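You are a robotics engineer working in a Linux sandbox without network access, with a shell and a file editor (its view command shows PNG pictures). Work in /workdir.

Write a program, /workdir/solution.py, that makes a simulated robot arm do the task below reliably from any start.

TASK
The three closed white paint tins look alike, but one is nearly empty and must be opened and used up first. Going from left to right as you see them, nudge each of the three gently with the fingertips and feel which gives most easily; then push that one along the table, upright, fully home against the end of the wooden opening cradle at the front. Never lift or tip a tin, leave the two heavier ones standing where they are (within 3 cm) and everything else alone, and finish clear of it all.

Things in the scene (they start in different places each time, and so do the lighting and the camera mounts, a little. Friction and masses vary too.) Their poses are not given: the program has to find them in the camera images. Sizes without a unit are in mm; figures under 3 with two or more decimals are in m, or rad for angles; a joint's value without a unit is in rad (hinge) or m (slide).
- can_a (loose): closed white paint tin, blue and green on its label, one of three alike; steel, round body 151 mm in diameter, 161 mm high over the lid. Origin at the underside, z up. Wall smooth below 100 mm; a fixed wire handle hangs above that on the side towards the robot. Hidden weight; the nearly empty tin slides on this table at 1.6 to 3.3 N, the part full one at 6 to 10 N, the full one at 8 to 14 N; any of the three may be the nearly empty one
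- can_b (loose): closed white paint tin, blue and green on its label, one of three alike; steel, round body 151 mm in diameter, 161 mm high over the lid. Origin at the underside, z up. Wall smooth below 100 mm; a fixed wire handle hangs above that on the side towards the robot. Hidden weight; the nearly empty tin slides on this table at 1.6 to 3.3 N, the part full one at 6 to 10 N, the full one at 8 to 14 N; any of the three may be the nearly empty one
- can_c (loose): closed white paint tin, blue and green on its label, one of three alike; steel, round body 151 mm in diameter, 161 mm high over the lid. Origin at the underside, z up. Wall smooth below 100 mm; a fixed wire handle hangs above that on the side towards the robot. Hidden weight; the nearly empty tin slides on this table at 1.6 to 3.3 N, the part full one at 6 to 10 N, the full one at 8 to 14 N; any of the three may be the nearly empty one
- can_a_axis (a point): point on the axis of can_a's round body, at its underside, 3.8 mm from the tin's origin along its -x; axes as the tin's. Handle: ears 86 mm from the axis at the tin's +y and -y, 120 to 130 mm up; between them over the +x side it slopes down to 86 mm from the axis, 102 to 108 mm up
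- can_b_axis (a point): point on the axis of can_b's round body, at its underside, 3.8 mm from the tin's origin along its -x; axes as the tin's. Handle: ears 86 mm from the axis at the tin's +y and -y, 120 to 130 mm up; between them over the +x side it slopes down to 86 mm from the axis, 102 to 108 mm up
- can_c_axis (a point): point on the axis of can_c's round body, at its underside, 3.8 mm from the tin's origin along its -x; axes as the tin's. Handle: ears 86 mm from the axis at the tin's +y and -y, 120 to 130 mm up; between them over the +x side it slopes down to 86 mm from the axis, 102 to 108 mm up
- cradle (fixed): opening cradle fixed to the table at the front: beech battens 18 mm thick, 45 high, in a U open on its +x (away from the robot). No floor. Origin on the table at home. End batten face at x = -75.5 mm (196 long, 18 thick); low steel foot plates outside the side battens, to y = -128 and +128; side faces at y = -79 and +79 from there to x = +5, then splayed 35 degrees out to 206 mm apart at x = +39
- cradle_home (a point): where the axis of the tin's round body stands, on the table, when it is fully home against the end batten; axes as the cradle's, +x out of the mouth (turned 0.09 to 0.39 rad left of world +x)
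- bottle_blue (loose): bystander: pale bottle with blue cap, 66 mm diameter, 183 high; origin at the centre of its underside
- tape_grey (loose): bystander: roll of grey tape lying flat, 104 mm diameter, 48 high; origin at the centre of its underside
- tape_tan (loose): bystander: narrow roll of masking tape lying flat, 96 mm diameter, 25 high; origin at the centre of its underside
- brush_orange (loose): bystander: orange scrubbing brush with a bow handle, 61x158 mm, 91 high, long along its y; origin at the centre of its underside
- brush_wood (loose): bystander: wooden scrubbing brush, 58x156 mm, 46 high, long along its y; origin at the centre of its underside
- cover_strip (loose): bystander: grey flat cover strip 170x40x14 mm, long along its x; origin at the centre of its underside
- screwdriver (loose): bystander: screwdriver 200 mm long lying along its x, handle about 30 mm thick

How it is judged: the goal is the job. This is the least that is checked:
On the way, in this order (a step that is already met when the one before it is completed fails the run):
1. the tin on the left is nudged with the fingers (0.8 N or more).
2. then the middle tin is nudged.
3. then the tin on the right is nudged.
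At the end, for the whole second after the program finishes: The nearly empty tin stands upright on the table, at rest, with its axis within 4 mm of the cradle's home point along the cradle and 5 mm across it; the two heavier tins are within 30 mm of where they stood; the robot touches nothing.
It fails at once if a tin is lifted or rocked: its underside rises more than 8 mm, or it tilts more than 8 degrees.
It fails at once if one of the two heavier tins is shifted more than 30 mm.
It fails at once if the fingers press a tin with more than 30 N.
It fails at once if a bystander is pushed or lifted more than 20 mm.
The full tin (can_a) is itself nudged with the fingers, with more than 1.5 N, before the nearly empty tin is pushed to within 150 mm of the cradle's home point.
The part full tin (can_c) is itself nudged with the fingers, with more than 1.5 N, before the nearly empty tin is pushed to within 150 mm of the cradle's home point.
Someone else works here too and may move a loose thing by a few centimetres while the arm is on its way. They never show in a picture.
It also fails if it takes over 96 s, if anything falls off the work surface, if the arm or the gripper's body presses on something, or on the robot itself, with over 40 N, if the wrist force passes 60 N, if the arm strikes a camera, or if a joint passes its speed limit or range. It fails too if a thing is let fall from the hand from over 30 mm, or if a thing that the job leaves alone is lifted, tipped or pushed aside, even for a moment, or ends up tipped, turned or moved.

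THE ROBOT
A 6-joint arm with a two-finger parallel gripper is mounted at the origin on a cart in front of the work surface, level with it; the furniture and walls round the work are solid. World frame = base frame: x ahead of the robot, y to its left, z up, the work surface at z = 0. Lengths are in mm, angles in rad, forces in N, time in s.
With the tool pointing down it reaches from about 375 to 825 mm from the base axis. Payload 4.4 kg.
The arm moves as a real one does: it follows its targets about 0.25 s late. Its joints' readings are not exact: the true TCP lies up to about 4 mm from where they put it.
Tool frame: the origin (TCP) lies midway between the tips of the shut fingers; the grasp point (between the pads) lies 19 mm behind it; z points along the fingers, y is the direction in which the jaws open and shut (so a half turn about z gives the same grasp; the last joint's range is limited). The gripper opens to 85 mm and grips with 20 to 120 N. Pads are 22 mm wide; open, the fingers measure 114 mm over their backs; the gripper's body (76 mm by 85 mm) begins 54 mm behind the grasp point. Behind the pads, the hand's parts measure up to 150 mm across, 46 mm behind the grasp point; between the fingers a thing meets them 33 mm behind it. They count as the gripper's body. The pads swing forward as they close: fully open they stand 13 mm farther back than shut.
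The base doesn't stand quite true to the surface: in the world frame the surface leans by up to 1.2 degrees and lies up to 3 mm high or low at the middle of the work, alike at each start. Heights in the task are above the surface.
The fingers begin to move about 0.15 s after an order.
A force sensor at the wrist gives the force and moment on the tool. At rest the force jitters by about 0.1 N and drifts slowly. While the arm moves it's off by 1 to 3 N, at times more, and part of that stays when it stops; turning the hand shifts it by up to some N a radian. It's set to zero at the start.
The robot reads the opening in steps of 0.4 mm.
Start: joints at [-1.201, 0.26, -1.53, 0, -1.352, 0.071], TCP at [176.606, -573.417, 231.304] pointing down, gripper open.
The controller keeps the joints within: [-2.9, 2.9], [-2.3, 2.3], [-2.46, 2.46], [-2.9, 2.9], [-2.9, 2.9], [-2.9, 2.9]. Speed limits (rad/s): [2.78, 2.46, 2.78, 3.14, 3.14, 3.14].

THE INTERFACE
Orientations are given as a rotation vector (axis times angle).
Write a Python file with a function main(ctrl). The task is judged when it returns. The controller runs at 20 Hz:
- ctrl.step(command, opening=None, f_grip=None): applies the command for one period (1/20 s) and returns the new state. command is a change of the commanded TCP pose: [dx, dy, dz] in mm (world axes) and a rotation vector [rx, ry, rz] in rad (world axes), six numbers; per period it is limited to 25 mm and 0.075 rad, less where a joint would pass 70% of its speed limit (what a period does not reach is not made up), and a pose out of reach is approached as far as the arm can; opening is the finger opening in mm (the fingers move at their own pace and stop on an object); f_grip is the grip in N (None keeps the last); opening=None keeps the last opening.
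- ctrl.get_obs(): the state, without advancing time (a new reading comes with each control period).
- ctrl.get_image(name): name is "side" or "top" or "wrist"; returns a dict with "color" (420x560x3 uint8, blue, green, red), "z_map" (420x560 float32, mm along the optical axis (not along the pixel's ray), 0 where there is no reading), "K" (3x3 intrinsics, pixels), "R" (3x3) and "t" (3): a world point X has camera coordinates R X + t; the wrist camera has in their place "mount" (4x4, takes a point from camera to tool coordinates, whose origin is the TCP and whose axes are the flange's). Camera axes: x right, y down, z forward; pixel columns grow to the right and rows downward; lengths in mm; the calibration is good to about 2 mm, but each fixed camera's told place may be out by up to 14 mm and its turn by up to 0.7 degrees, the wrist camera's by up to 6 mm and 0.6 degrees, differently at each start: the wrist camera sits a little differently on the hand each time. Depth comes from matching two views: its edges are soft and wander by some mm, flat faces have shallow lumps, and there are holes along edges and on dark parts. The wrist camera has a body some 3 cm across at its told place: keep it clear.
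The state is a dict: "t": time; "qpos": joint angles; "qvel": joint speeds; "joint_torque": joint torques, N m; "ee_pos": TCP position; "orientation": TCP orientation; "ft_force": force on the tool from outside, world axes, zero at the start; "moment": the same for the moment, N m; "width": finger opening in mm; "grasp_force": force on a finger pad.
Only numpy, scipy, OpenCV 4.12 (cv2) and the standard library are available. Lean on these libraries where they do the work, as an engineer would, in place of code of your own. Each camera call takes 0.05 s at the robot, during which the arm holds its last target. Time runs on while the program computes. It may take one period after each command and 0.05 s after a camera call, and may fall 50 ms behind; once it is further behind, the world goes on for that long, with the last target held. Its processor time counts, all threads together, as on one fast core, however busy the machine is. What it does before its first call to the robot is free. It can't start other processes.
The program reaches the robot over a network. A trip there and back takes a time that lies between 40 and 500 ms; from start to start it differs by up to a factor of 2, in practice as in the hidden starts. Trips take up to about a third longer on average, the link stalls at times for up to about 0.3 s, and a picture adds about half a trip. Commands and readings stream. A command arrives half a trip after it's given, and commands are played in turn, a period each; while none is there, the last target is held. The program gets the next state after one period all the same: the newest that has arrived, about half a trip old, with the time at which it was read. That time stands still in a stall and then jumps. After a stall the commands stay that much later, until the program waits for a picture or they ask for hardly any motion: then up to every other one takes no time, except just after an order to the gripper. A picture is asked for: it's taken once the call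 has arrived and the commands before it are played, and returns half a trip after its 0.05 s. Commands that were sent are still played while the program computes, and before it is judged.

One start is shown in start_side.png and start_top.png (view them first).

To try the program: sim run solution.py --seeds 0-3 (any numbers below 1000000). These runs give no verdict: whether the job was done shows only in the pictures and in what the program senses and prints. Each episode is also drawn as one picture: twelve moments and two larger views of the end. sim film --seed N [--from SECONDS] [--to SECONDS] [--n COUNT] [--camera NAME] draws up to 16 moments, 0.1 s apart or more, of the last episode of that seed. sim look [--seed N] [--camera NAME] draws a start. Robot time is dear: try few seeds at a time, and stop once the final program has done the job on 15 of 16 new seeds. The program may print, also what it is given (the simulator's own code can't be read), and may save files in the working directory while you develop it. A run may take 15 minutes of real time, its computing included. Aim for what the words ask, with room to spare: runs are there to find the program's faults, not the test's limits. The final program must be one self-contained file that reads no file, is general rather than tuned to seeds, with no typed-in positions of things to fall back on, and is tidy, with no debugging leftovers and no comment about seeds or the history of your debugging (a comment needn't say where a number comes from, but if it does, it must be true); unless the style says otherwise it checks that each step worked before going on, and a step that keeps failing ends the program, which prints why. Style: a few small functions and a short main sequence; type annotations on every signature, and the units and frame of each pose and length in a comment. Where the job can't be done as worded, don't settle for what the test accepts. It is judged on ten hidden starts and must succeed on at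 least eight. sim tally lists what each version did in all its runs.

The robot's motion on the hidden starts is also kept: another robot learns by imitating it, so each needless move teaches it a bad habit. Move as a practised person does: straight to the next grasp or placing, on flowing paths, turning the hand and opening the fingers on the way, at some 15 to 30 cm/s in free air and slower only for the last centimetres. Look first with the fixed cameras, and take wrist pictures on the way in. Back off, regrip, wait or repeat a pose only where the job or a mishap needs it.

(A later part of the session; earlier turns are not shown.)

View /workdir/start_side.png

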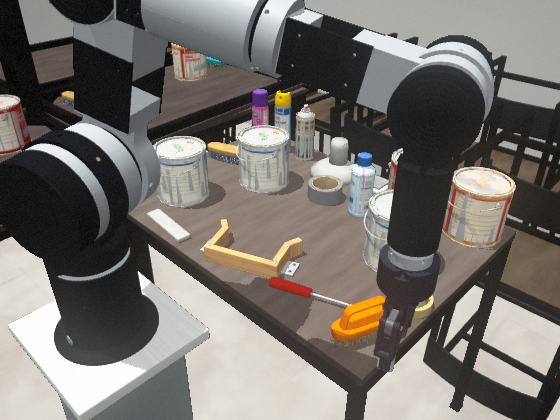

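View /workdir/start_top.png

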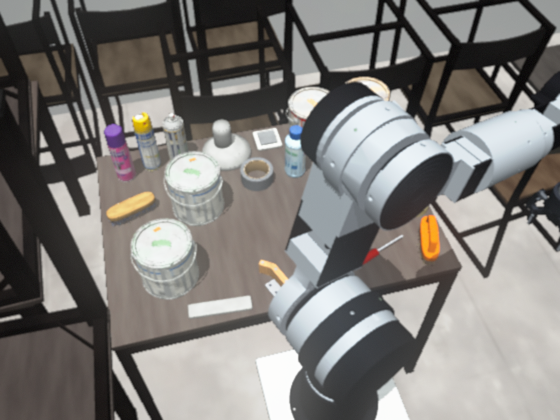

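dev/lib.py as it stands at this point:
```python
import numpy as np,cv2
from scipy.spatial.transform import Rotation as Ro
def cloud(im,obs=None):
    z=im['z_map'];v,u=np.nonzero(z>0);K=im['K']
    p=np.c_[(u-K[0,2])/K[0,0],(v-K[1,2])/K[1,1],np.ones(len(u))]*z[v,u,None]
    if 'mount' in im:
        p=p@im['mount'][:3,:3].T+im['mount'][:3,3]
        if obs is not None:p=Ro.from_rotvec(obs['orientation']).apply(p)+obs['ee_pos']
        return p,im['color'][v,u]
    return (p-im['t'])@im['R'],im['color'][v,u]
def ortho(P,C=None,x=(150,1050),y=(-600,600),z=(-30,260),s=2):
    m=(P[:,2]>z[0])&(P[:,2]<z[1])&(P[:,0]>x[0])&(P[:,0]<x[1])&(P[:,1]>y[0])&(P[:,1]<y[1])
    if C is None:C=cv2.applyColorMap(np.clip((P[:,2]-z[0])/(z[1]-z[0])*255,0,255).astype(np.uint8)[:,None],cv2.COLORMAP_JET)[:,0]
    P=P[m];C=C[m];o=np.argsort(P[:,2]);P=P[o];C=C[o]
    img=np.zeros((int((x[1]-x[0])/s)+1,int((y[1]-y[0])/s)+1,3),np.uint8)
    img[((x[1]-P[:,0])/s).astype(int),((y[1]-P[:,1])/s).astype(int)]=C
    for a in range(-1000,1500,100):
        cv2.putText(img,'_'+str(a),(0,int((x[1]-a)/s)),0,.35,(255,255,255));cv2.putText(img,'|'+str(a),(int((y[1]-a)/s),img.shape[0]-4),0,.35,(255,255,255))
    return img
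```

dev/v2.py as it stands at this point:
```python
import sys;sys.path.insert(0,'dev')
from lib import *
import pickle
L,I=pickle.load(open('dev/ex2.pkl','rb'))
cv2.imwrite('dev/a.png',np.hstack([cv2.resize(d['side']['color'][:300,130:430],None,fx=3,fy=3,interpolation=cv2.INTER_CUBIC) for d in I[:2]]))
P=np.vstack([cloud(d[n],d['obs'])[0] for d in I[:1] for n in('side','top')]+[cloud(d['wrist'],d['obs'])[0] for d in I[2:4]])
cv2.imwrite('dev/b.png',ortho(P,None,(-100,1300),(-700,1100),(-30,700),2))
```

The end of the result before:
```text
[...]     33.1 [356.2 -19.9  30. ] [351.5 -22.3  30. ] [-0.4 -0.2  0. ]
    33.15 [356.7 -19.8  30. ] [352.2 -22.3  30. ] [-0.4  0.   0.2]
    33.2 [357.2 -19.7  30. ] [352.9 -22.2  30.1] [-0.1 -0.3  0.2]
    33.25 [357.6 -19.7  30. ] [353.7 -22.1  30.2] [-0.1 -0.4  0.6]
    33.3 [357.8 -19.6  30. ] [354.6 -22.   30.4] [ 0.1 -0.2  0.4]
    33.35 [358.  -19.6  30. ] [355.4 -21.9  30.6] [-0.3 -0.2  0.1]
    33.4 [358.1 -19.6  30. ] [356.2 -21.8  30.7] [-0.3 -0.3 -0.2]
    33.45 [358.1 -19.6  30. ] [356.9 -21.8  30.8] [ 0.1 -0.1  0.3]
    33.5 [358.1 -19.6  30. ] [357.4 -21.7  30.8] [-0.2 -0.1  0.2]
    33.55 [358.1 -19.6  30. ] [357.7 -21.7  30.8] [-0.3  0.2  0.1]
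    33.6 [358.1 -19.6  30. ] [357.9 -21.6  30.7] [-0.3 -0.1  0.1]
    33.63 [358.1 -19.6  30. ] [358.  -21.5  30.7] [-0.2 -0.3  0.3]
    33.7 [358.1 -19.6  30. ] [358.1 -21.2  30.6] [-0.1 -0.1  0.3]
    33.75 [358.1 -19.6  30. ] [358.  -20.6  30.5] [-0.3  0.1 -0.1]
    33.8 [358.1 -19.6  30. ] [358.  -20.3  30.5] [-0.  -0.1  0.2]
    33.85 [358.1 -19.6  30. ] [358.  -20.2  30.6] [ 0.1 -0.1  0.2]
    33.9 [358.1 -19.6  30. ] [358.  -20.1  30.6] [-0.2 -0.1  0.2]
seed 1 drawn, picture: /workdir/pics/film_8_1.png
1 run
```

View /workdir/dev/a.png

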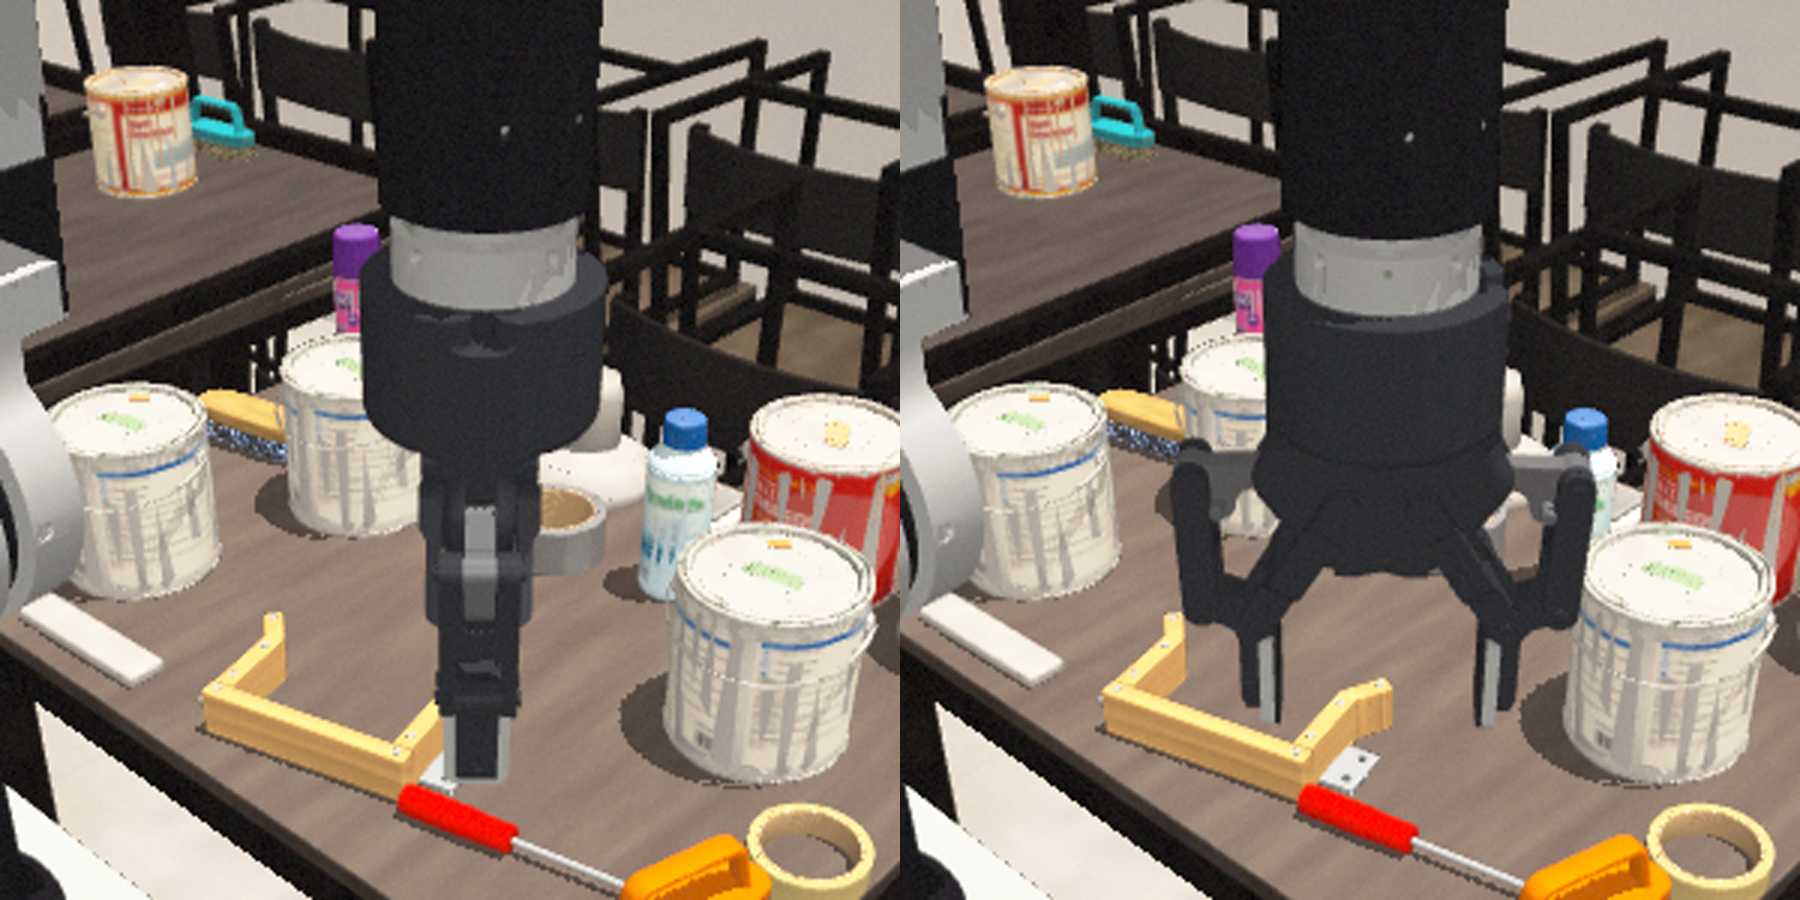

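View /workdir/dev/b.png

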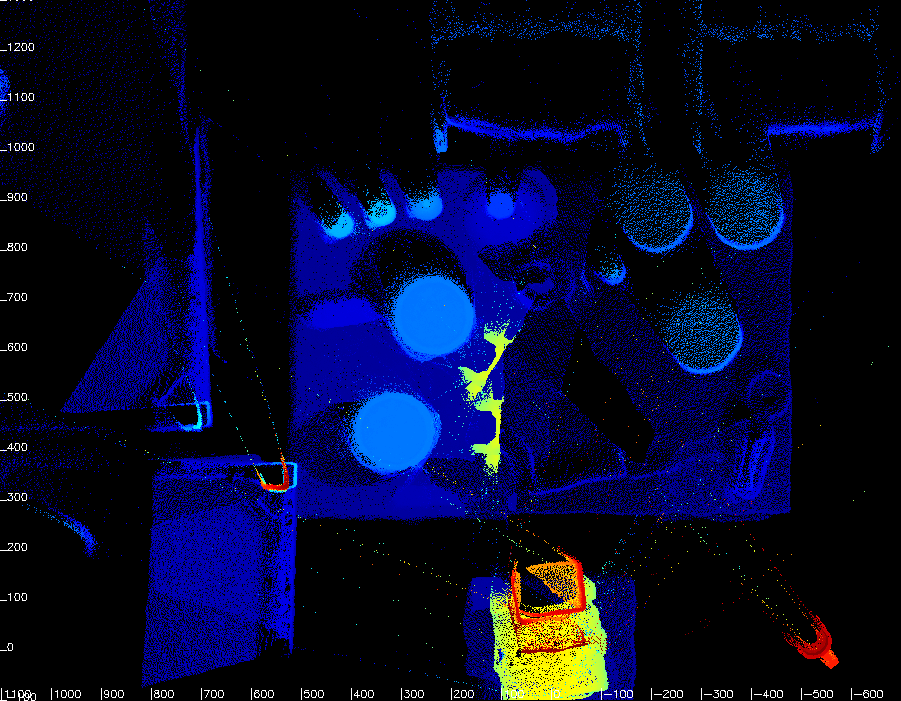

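```bash
cd /workdir; cat > dev/v3.py <<'E'
import sys;sys.path.insert(0,'dev')
from lib import *
import pickle
L,I=pickle.load(open('dev/ex2.pkl','rb'))
out=[]
for d,ax in zip(I[:2],(0,1)):
    im=d['side'];o=d['obs'];R=Ro.from_rotvec(o['orientation'])
    a,z=np.meshgrid(np.arange(-100,100,.33),np.arange(-300,30,.33))
    p=np.zeros(a.shape+(3,));p[...,ax]=a;p[...,2]=z
    c=(R.apply(p.reshape(-1,3))+o['ee_pos'])@im['R'].T+im['t'];uv=c@im['K'].T;uv=(uv[:,:2]/uv[:,2:]).reshape(a.shape+(2,)).astype(np.float32)
    g=cv2.remap(im['color'],uv[...,0],uv[...,1],cv2.INTER_CUBIC);g=(255*(g/255.)**.55).astype(np.uint8)
    for k in range(-300,30,20):
        y=int((k+300)/.33);cv2.line(g,(0,y),(606,y),(0,200,0),1);cv2.putText(g,str(k),(0,y),0,.4,(0,0,255))
    for k in range(-100,100,20):
        x=int((k+100)/.33);cv2.line(g,(x,0),(x,1000),(0,200,0),1);cv2.putText(g,str(k),(x,995),0,.4,(0,0,255))
    out.append(g)
    P,_=cloud(im);T=R.inv().apply(P-o['ee_pos']);m=(abs(T[:,0])<90)&(abs(T[:,1])<90)&(T[:,2]<30)
    for z in range(-220,10,10):
        k=m&(abs(T[:,2]-z)<4)
        if k.sum()>5:print(ax,z,np.percentile(T[k,0],[2,50,98]).round(),np.percentile(T[k,1],[2,50,98]).round())
cv2.imwrite('dev/a.png',np.hstack(out))
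T,_=cloud(I[2]['wrist']);T=T[T[:,2]<10];print(len(T),T.min(0),T.max(0))
print([d['wrist']['z_map'][d['wrist']['z_map']>0].min() for d in I])
P=np.vstack([cloud(d['wrist'],d['obs'])[0] for d in I[2:4]]+[cloud(I[0]['top'])[0]])
for z in range(50,1000,100):
    k=(abs(P[:,2]-z)<50)&(P[:,0]>200)&(P[:,0]<450)&(P[:,1]>450)&(P[:,1]<650)
    if k.sum()>10:print(z,k.sum(),np.percentile(P[k,0],[2,98]),np.percentile(P[k,1],[2,98]))
E
python3 dev/v3.py
```

View /workdir/dev/a.png

View /workdir/pics/film_8_1.png

```text
0 -220 [-23.   4.  31.] [ 1. 28. 32.]
0 -210 [-24.   1.  31.] [ 6. 27. 33.]
0 -200 [-22.   6.  33.] [-6. 28. 33.]
0 -190 [-24.   3.  36.] [-34.  21.  31.]
0 -180 [-21.   5.  29.] [-2. 23. 29.]
0 -170 [-27.   5.  36.] [-7. 26. 37.]
0 -160 [-30.   4.  38.] [ 0. 34. 39.]
0 -150 [-31.   3.  38.] [-2. 35. 39.]
0 -140 [-28.   5.  37.] [ 5. 35. 40.]
0 -130 [-31.   4.  37.] [-21.  36.  39.]
0 -120 [-24.   4.  39.] [-15.  37.  39.]
0 -110 [-9.  4. 18.] [ 4. 43. 70.]
0 -100 [-11.   6.  22.] [-3. 49. 71.]
0 -90 [-12.   2.  22.] [-19.  67.  70.]
0 -80 [-11.   4.  22.] [-9. 67. 70.]
0 -70 [-11.   4.  23.] [-28.  58.  67.]
0 -60 [-11.   5.  21.] [-5. 64. 67.]
0 -50 [-9.  5. 20.] [-3. 59. 64.]
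0 -40 [-13.   4.  17.] [-15.  50.  56.]
0 -30 [-4.  5. 16.] [ 3. 50. 52.]
0 -20 [-4.  4. 13.] [35. 50. 51.]
0 -10 [-13.   2.  15.] [-41.  43.  47.]
0 0 [-11.  -2.  25.] [-77.  31.  37.]
1 -220 [-33. -30.   8.] [-23.   3.  33.]
1 -210 [-33. -28.  -0.] [-22.   4.  31.]
1 -200 [-33. -28.  -1.] [-22.   6.  33.]
1 -190 [-30. -20.  23.] [-24.   7.  37.]
1 -180 [-29. -21.   9.] [-20.   5.  30.]
1 -170 [-38. -27.   7.] [-25.   6.  36.]
1 -160 [-40. -34.  21.] [-28.   4.  38.]
1 -150 [-39. -34.  -2.] [-30.   5.  39.]
1 -140 [-40. -35.  -8.] [-29.   5.  37.]
1 -130 [-39. -34.   0.] [-27.   3.  37.]
1 -120 [-32. -23.   1.] [-30.   4.  39.]
1 -110 [-19. -13.   1.] [-57.   8.  66.]
1 -100 [-21. -13.  11.] [-59.   5.  68.]
1 -90 [-21. -14.  17.] [-60.   3.  69.]
1 -80 [-20. -13.  30.] [-63.   8.  69.]
1 -70 [-20. -12.  21.] [-61.  15.  70.]
1 -60 [-15. -10.  22.] [-59. -23.  70.]
1 -50 [-16. -10.  34.] [-59. -17.  70.]
1 -40 [-14.  -8.  57.] [-63. -29.  64.]
1 -30 [-14. -10.  50.] [-63. -28.  58.]
1 -20 [-14.  -9.  62.] [-56.  43.  66.]
1 -10 [-11.  -3.  88.] [-70.  30.  54.]
1 0 [-3. 21. 73.] [-43.   5.  59.]
38807 [ -76.5855121  -126.91374657  -94.947201  ] [ 17.50069764 109.20924831   9.5720776 ]
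[np.float32(59.592197), np.float32(59.794903), np.float32(59.72769), np.float32(59.791874), np.float32(59.366623)]
50 10062 [203.64493289 376.3580564 ] [505.65732531 645.62974645]
150 2751 [319.40901458 374.20077403] [506.88448724 568.23892692]
250 738 [317.62989572 402.70471601] [507.93524777 575.6211793 ]
350 706 [319.83463907 373.30634919] [525.87881745 580.92372546]
450 821 [320.6716476  370.50507029] [523.79454661 579.62078239]
550 1162 [321.80558525 364.47607094] [524.16675393 574.98341211]
650 714 [321.29713813 374.81984658] [523.30908067 557.40713336]
```

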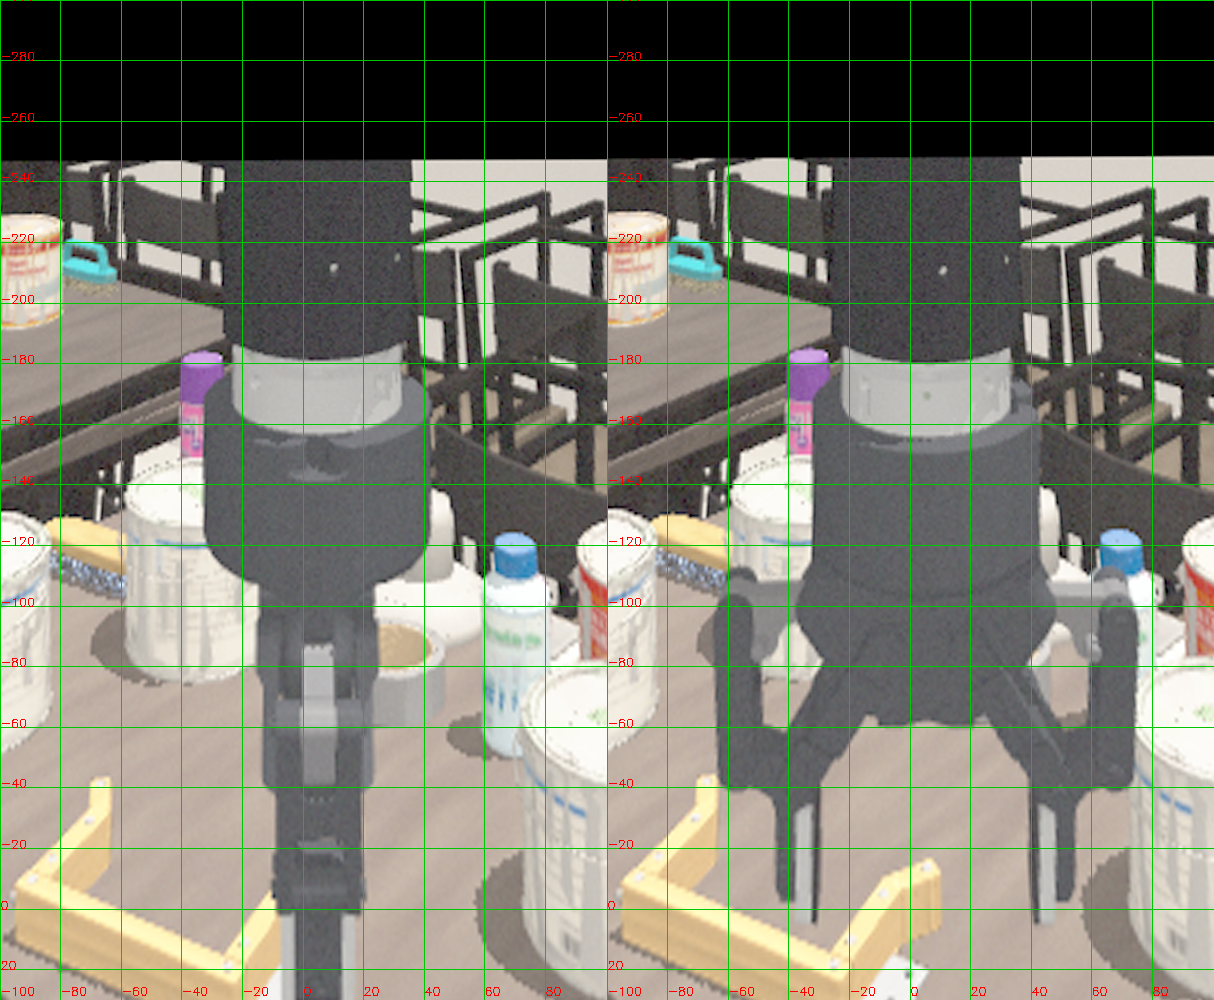

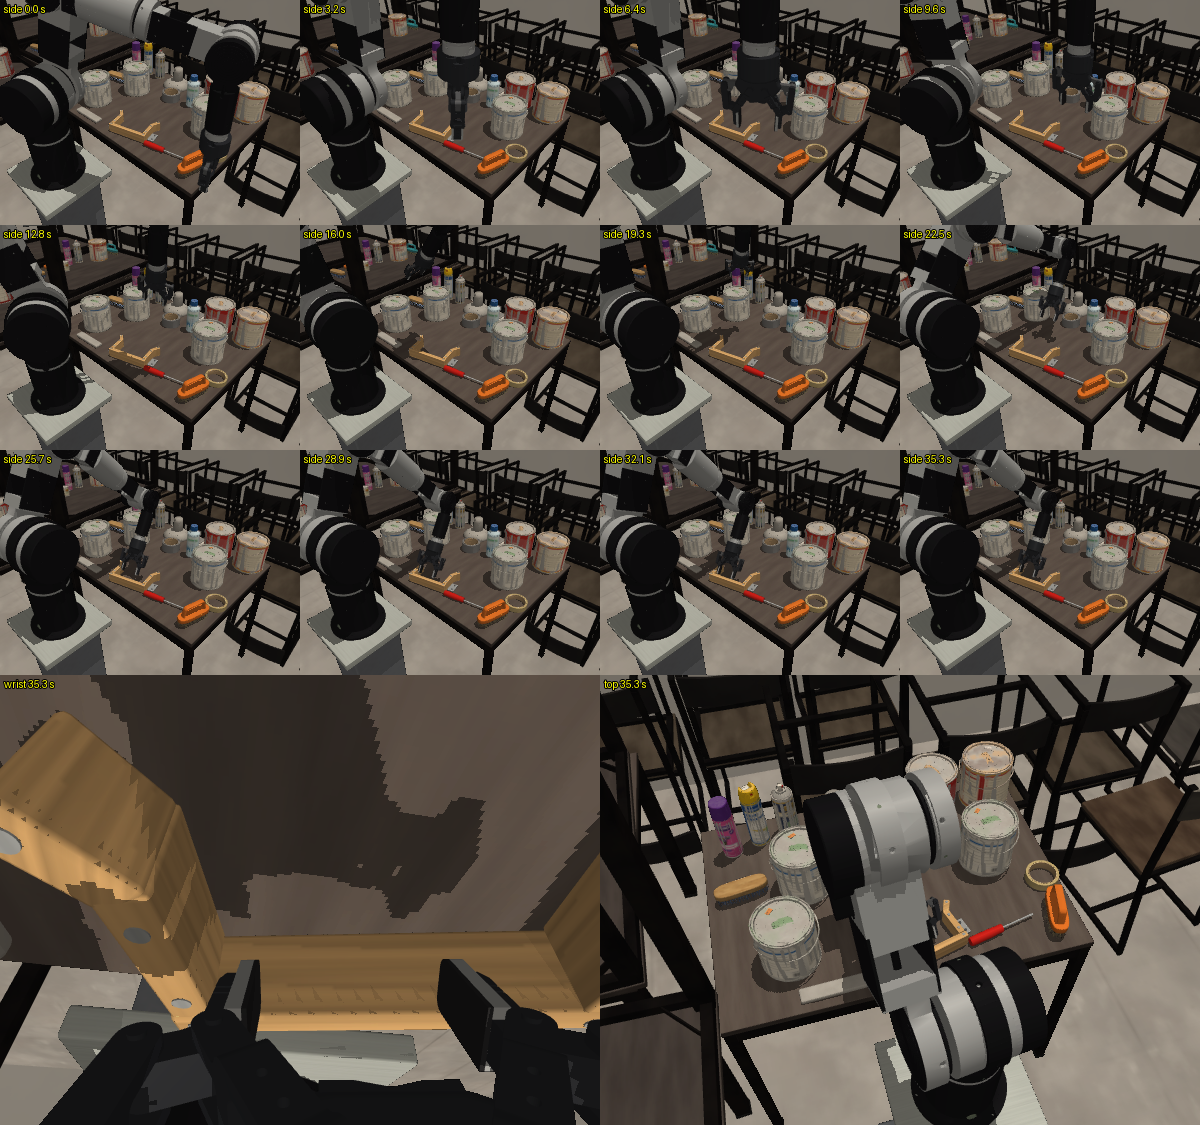

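```bash
cd /workdir; cat >> dev/lib.py <<'E'
SG=(1,1,-1,1,-1,1)
def fk(q):
    R=Ro.identity();M=[]
    for a,s,x in zip('zyyzyz',SG,q):
        R=R*Ro.from_euler(a,s*x);M.append(R.as_matrix())
    sh=np.array([0,0,345.08])+21.1*M[0][:,1];el=sh+375.8*M[1][:,2];w4=el+514.16*M[2][:,2];w5=w4-63.8*M[3][:,1];t=w5+365.19*M[4][:,2]
    return sh,el,w4,w5,t,M
E
cat > dev/v4.py <<'E'
import sys;sys.path.insert(0,'dev')
from lib import *
import pickle,glob
np.set_printoptions(precision=1,suppress=True,linewidth=200)
I=pickle.load(open('dev/ex1.pkl','rb'))[1]+pickle.load(open('dev/ex2.pkl','rb'))[1]
D=[pickle.load(open(f,'rb')) for f in sorted(glob.glob('dev/cap_*.pkl'))]
print(D[0]['wrist'].keys())
T=[]
for d in I+D:
    sh,el,w4,w5,t,M=fk(d['obs']['qpos'])
    for n in('side','top'):
        P=cloud(d[n])[0];P=P[P[:,2]>260];T.append((P-w4)@M[3])
T=np.vstack(T);T=T[(abs(T[:,0])<150)&(abs(T[:,1])<160)]
a=ortho(T[:,[2,1,0]],None,(-650,150),(-200,200),(-150,150),1);b=ortho(T[:,[2,0,1]],None,(-650,150),(-200,200),(-150,150),1)
cv2.imwrite('dev/a.png',np.hstack([a,b]))
o=[]
for d in D:
    P,C=cloud(d['wrist']);m=(P[:,2]<15)&(P[:,2]>-50)
    o.append(np.vstack([ortho(P[m][:,[2,1,0]],None,(-60,15),(-70,70),(-20,20),.25),ortho(P[m],None,(-30,30),(-70,70),(-50,0),.25)]))
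cv2.imwrite('dev/b.png',np.vstack([np.hstack(o[:3]),np.hstack(o[3:])]))
o=[]
for d in I[:6]:
    P,C=cloud(d['wrist'],d['obs']);o.append(ortho(P,None,(250,900),(-450,450),(-20,180),1.3))
cv2.imwrite('dev/c.png',np.vstack([np.hstack(o[:3]),np.hstack(o[3:])]))
E
python3 dev/v4.py
```

View /workdir/dev/a.png

View /workdir/dev/b.png

View /workdir/dev/c.png

```text
dict_keys(['color', 'z_map', 'K', 'mount'])
```

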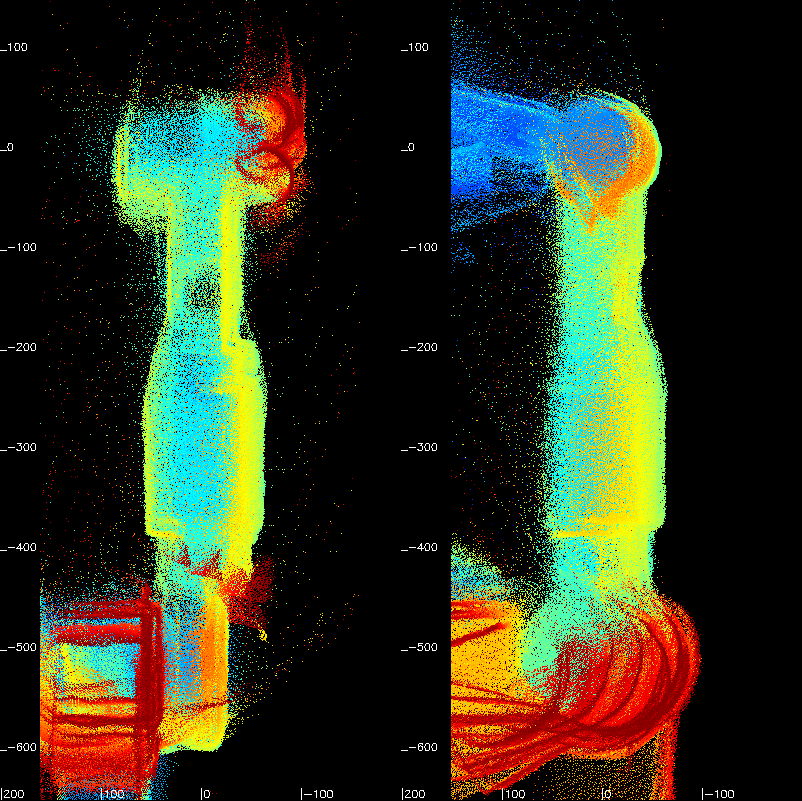

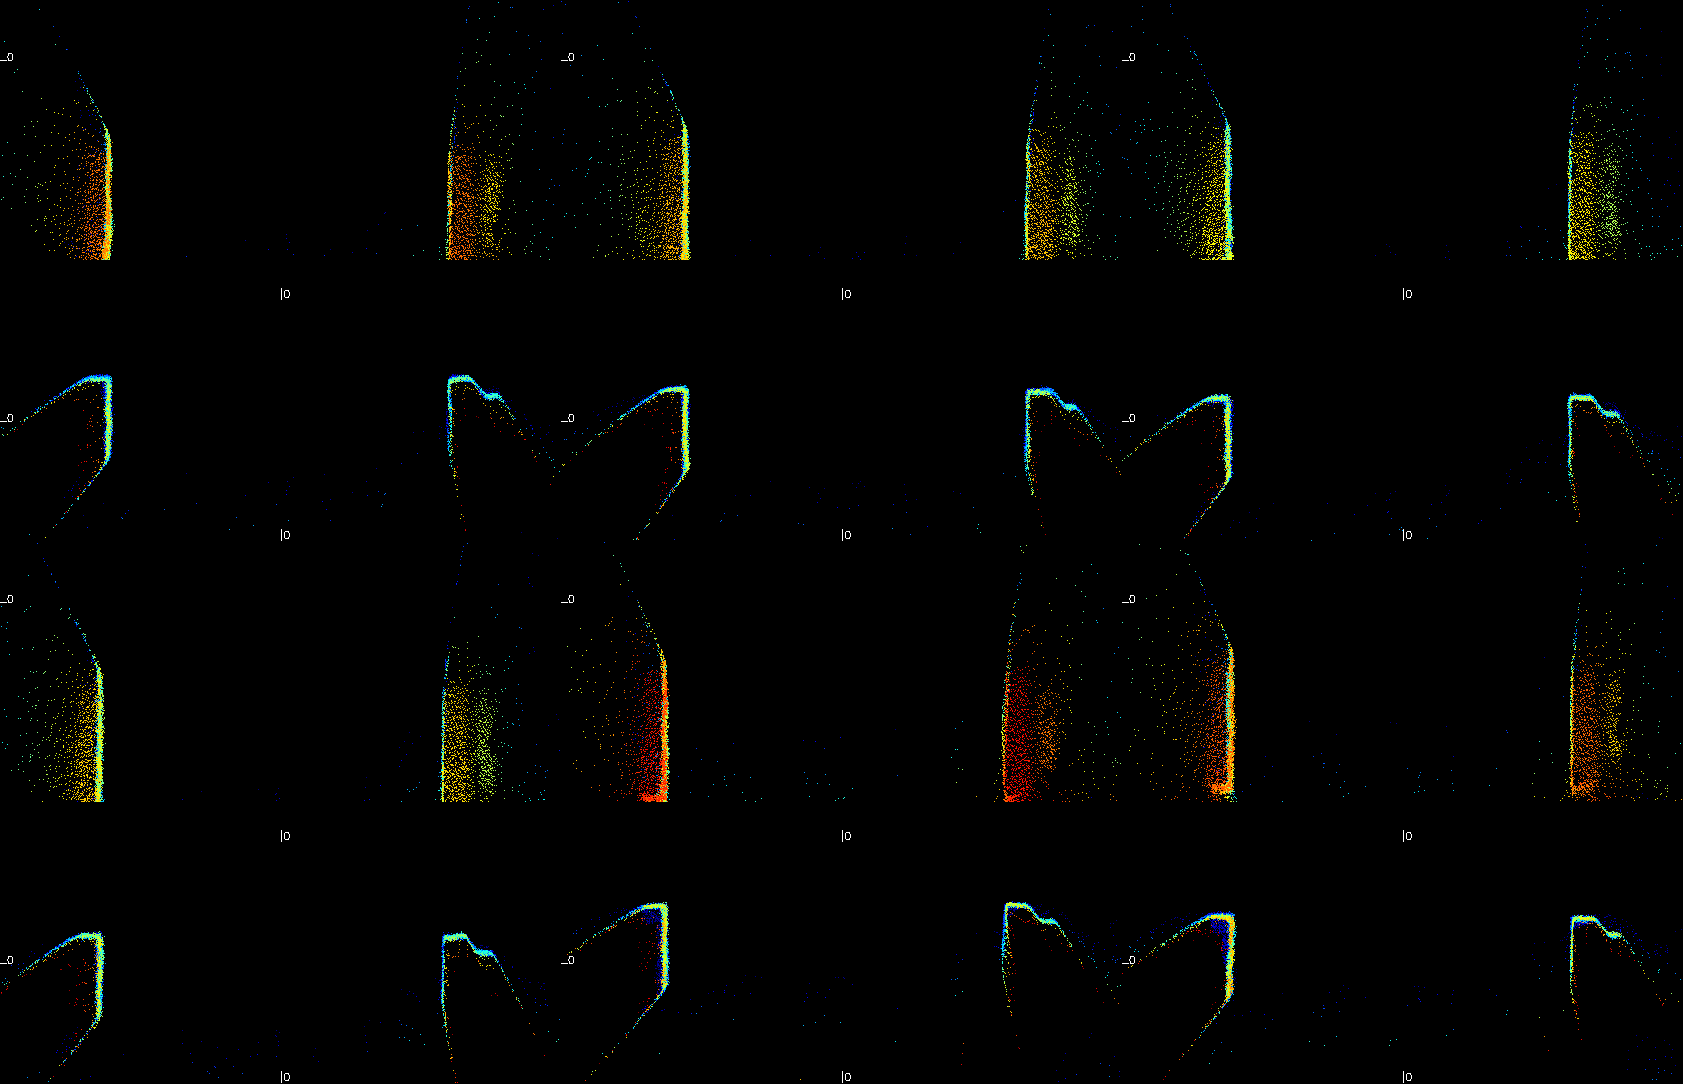

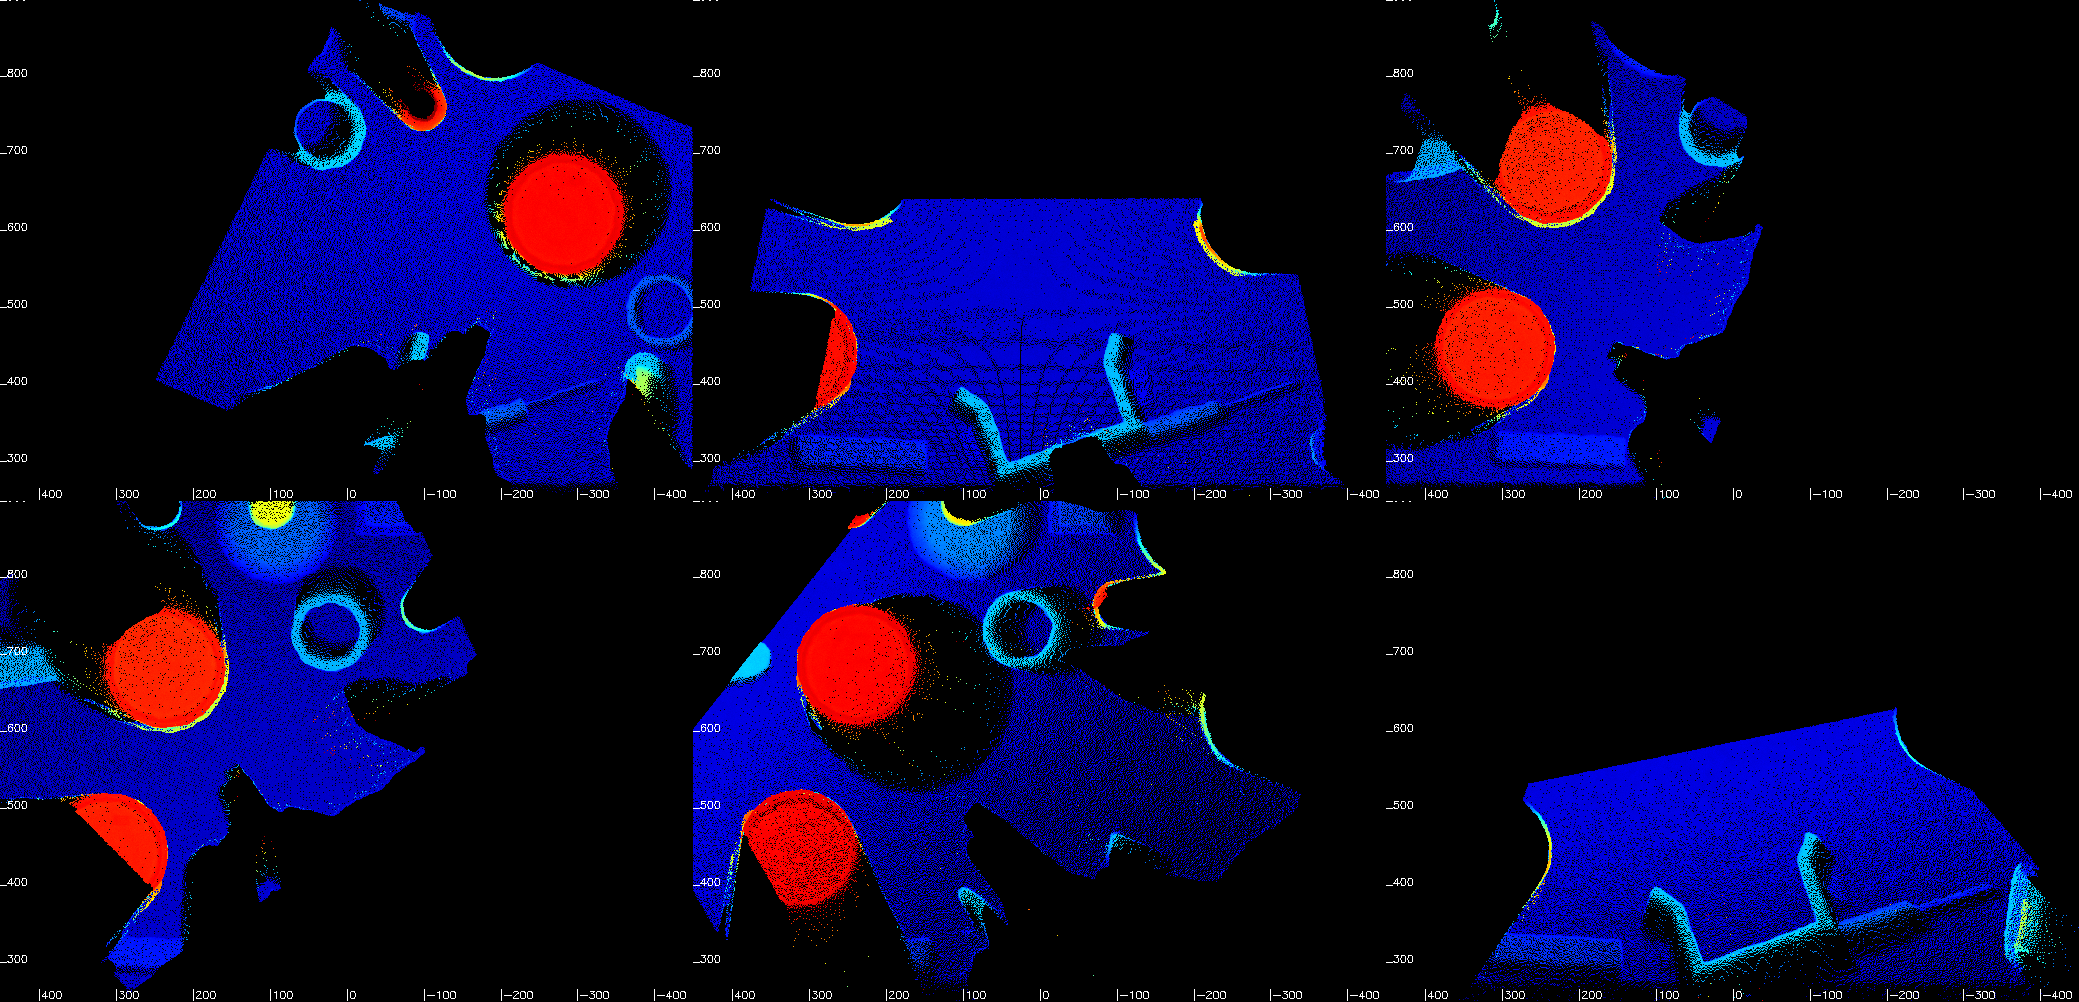

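```bash
cd /workdir; cat > dev/geo.py <<'E'
import sys;sys.path.insert(0,'dev')
import numpy as np
from scipy.spatial.transform import Rotation as Ro
np.set_printoptions(precision=1,suppress=True,linewidth=200)
def rz(a):c,s=np.cos(a),np.sin(a);return np.array([[c,-s,0],[s,c,0],[0,0,1]])
def ry(a):c,s=np.cos(a),np.sin(a);return np.array([[c,0,s],[0,1,0],[-s,0,c]])
def rx(a):c,s=np.cos(a),np.sin(a);return np.array([[1,0,0],[0,c,-s],[0,s,c]])
def ik(p,R):
    w5=p-365.19*R[:,2];y4=np.array([-w5[1],w5[0],0])/np.hypot(*w5[:2])
    for _ in range(12):
        w4=w5+63.8*y4;r=np.hypot(*w4[:2]);q1=np.arctan2(w4[1],w4[0])-np.arcsin(21.1/r)
        a=np.sqrt(r*r-21.1**2);h=w4[2]-345.08;d=np.hypot(a,h)
        e=np.arccos(np.clip((d*d-375.8**2-514.16**2)/(2*375.8*514.16),-1,1))
        q2=np.arctan2(a,h)-np.arctan2(514.16*np.sin(e),375.8+514.16*np.cos(e))
        M3=rz(q1)@ry(q2+e);y4=np.cross(M3[:,2],R[:,2]);y4/=np.linalg.norm(y4)
    E=M3.T@R@np.diag([-1,-1,1]);q4=np.arctan2(E[1,2],E[0,2]);q5=np.arccos(E[2,2]);q6=np.arctan2(E[2,1],-E[2,0])
    sh=np.array([0,0,345.08])+21.1*rz(q1)[:,1];el=sh+375.8*(rz(q1)@ry(q2))[:,2]
    return np.array([q1,q2,-e,q4,-q5,q6]),d,w4,y4,el
def hand(w):
    """points (x,y,z,r) tool frame"""
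    back=13*(w/85)**2.5;P=[]
    for sx in(-1,1):
        for sy in(-1,1):
            P+=[(11*sx,sy*(w/2+7),-back,0),(13.5*sx,sy*(w/2+2),-back-38,0),(13.5*sx,sy*(w/2+33),-back-40,0),(14*sx,sy*(63+w/85*8),-105,0),(19.5*sx,sy*(w/2-5),-back-48,0),(19.5*sx,sy*(w/4),-back-60,0),(19.5*sx,sy*40,-95,0)]
        P+=[(19.5*sx,0,-73,0),(19.5*sx,15,-73,0),(19.5*sx,-15,-73,0),(28*sx,0,-96,0),(24*sx,0,-85,0),(33*sx,0,-108,0)]
    for a in np.arange(0,6.28,.4):
        for z in(-120,-145,-168):P.append((37.5*np.cos(a),37.5*np.sin(a),z,0))
    P+=[(0,0,-z,33) for z in range(200,360,30)]
    return np.array(P)
def cyl(P,r,c,R,H,z0=0):
    dr=np.hypot(*(P[:,:2]-c).T)-R;dz=np.maximum(P[:,2]-H,z0-P[:,2])
    return (np.where((dr>0)&(dz>0),np.hypot(dr,dz),np.maximum(dr,dz))-r).min()
def box(P,r,lo,hi):
    return (np.linalg.norm(np.maximum(np.maximum(lo-P,P-hi),0),axis=1)-r).min()
def layout(g):
    u=lambda c,a:np.array(c)+g.uniform(-a,a,2)
    return dict(t=[u((445,312),20),u((675,225),20),u((620,-290),22)],home=u((390,-12),14),hd=g.uniform(.09,.39),tape=u((733,18),14),bot=u((752,-105),14),brush=u((680,412),15))
def path(L,k,b=110):
    ax=np.array([np.cos(L['hd']),np.sin(L['hd'])]);lt=np.array([-ax[1],ax[0]]);S=L['t'][k];best=None
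    for D in range(100,260,5):
        C=L['home']+D*ax;u=(S-C)/np.linalg.norm(S-C);A=C+u*b;B=L['home']+45*ax
        s=np.linspace(0,1,14)[:,None]
        Q=np.vstack([np.linspace(S,A,10)[:-1],(1-s)**2*A+2*s*(1-s)*C+s*s*B,np.linspace(B,L['home'],3)[1:]])
        obs=[(L['t'][j],86) for j in range(3) if j!=k]+[(L['tape'],52),(L['bot'],33)]+[(L['home']+ax*34+lt*110*s_,7) for s_ in(-1,1)]
        c=min(np.linalg.norm(Q-o,axis=1).min()-r-75.5 for o,r in obs)
        sc=min(c,22)-.02*D
        if best is None or sc>best[0]:best=(sc,c,Q,D)
    return best[1:]
def evaluate(rule,k,N=30,verbose=False):
    g=np.random.default_rng(0);res=[]
    for _ in range(N):
        L=layout(g);out=L['t'][k]-(L['home']+[140,30]);L['t']=[t+8*(t-L['home']-[140,30])/np.linalg.norm(t-L['home']-[140,30]) for t in L['t']]
        c,Q,D=path(L,k);T=-np.gradient(Q,axis=0);n=np.arctan2(T[:,1],T[:,0]);rows=[]
        Q=np.vstack([Q[0]+20*T[0]/np.linalg.norm(T[0]),Q]);n=np.r_[n[0],n]
        for q,a in zip(Q,n):
            dev,pitch,roll,z,w,flip=rule(a,L['hd'],q);a=a+dev
            R=rz(a)@rx(-roll)@ry(pitch)@rx(np.pi)  # x outward; roll>0 leans to n+90
            back=13*(w/85)**2.5;tip=R@[-11,0,-back];half=w/2*np.cos(roll)
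            p=np.r_[q+np.sqrt(75.5**2-half**2)*np.array([np.cos(a),np.sin(a)]),z]-tip
            if flip:R=R@rz(np.pi)
            J,d,w4,y4,el=ik(p,R);H=hand(w);P=H[:,:3]@R.T+p;r=H[:,3];cam=(R@[67,-23.5,-143]+p)[None]
            f=(el-w4)/514;A=np.array([w4+y4*s for s in(-45,0,40)]+[w4+f*s for s in(60,120,180,240,320)]);Ar=np.array([60]*3+[45]*3+[60]*2)
            oth=[(L['t'][j],76,161,0) for j in range(3) if j!=k]+[(L['t'][j],87,130,100) for j in range(3) if j!=k]+[(L['tape'],52,48,0),(L['bot'],33,183,0),((850,425),33,240,0),((872,340),30,240,0),((885,250),30,210,0),((875,100),80,60,0),((875,100),28,130,0),((875,-190),85,185,0),((880,-380),85,185,0)]+[(L['brush']+[0,s],29,46,0) for s in(-50,0,50)]
            rows.append([c,cyl(P[P[:,2]>0][r[P[:,2]>0]>=0][[i for i in range(len(P)) if H[i,2]<-30]],0,q,75.5,161),cyl(P,r,q,86.5,130,102),min(cyl(P,r,*o) for o in oth),min(cyl(cam,16,*o) for o in oth+[(q,76,161,0)]),box(A,Ar,np.array([318,515,0]),np.array([374,580,1500])),890-d,np.degrees(2.9-abs(J[5])),np.degrees(2.46+J[2]),np.degrees(abs(J[4]))])
        res.append(np.min(rows,0))
        if verbose:print(D,np.degrees(n[0]).round(),res[-1],np.argmin(rows,0))
    res=np.array(res);return np.vstack([res.min(0),np.median(res,0)])
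if __name__=='__main__':
    print('path own ownear other cam post reach q6 q3 q5')
    d=np.radians
    for k in range(3):
      for pitch,z in((17,80),(20,68)):
        for rmax in(25,35,45):
            def rule(a,hd,q):return 0,d(pitch),np.clip((a-hd)*1.0,-d(rmax),d(rmax)),z,64,False
            print(k,pitch,z,rmax,*evaluate(rule,k))
E
python3 dev/geo.py
```

```text
path own ownear other cam post reach q6 q3 q5
0 17 80 25 [ 17.6   0.1  -5.4  16.8  -9.2 -25.6 239.2 127.9   4.7  31.8] [ 23.3   0.2  -5.   43.3  11.9  33.6 272.9 141.5   8.9  39.8]
0 17 80 35 [ 17.6   0.1  -5.4  22.7 -18.   25.  239.2 148.1  -4.9  23.1] [ 23.3   0.2  -5.   49.1  11.9  84.3 272.9 149.6  -0.1  34.7]
0 17 80 45 [ 17.6   0.1  -5.6  22.7 -18.   68.5 239.2 132.3 -11.6  20.9] [ 23.3   0.2  -5.6  54.1  11.9 110.6 272.9 137.1  -6.6  35. ]
0 20 68 25 [ 17.6   2.7  -8.2  13.6 -26.8 -27.9 223.2 136.3   5.   33. ] [ 23.3   2.7  -7.9  39.2   4.4  29.9 257.7 146.8   9.8  41.5]
0 20 68 35 [ 17.6   2.7  -8.2  11.  -27.3  21.7 223.2 147.9  -4.1  26.4] [ 23.3   2.7  -7.9  42.5   4.   79.5 257.7 149.4   1.6  37.6]
0 20 68 45 [ 17.6   2.7  -8.2  11.  -27.3  64.3 223.2 131.1 -10.1  26.9] [ 23.3   2.7  -7.9  43.7   4.  101.3 257.7 136.2  -4.3  39. ]
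1 17 80 25 [ 28.    0.1  -5.5  11.7   5.9  89.3   5.1 154.5  36.8  66.6] [ 28.    0.1  -5.2  26.9  40.6 110.1  41.8 156.7  38.7  69.5]
1 17 80 35 [ 28.    0.1  -5.5   6.4  10.5  55.5  10.  148.3  36.8  65.9] [ 28.    0.1  -5.2  22.2  52.6  80.3  53.2 152.5  38.7  69.3]
1 17 80 45 [ 28.    0.1  -5.5   3.1  10.5  27.5  10.  142.8  36.8  65.9] [ 28.    0.1  -5.2  15.7  54.3  74.6  58.8 152.5  38.7  69.5]
1 20 68 25 [ 28.    2.7  -8.2  -1.3  -0.1  86.2 -14.7 154.5  39.3  69.1] [ 28.    2.7  -8.1  21.   35.8 110.2  22.9 156.6  41.4  72.1]
1 20 68 35 [ 28.    2.7  -8.2  -3.    4.3  58.4 -11.4 148.4  39.3  68.6] [ 28.    2.7  -8.1   8.7  47.2  82.6  33.6 152.5  41.4  71.9]
1 20 68 45 [ 28.    2.7  -8.2  -3.    4.3  30.9 -11.4 143.1  39.3  68.6] [ 28.    2.7  -8.1   8.1  50.4  75.4  38.4 152.5  41.4  72.1]
2 17 80 25 [ 22.    0.1  -5.4  55.6  11.3 321.5  75.8 136.7  36.   52.3] [ 24.    0.2  -5.2  76.7  54.4 354.2 104.4 147.3  38.6  60.2]
2 17 80 35 [ 22.    0.1  -5.4  51.7  10.7 321.5  89.3 148.1  30.7  48.9] [ 24.    0.2  -5.2  82.4  55.8 354.2 122.4 150.6  37.1  58.4]
2 17 80 45 [ 22.    0.1  -5.6  51.7  10.7 321.5  97.3 142.8  26.6  49.5] [ 24.    0.2  -5.6  88.2  56.  354.2 134.2 145.   34.6  59.8]
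2 20 68 25 [ 22.    2.7  -8.2  43.2   4.8 322.8  60.1 139.9  38.3  54.7] [ 24.    2.7  -7.9  71.9  48.4 357.2  89.  148.9  41.2  62.7]
2 20 68 35 [ 22.    2.7  -8.2  41.9   5.4 322.8  72.8 148.4  33.1  51.8] [ 24.    2.7  -7.9  79.   49.7 357.2 105.9 150.8  39.8  61.2]
2 20 68 45 [ 22.    2.7  -8.2  41.9   4.7 322.8  80.  143.   29.3  52.6] [ 24.    2.7  -7.9  83.8  49.7 357.2 116.9 145.1  37.6  62.6]
```

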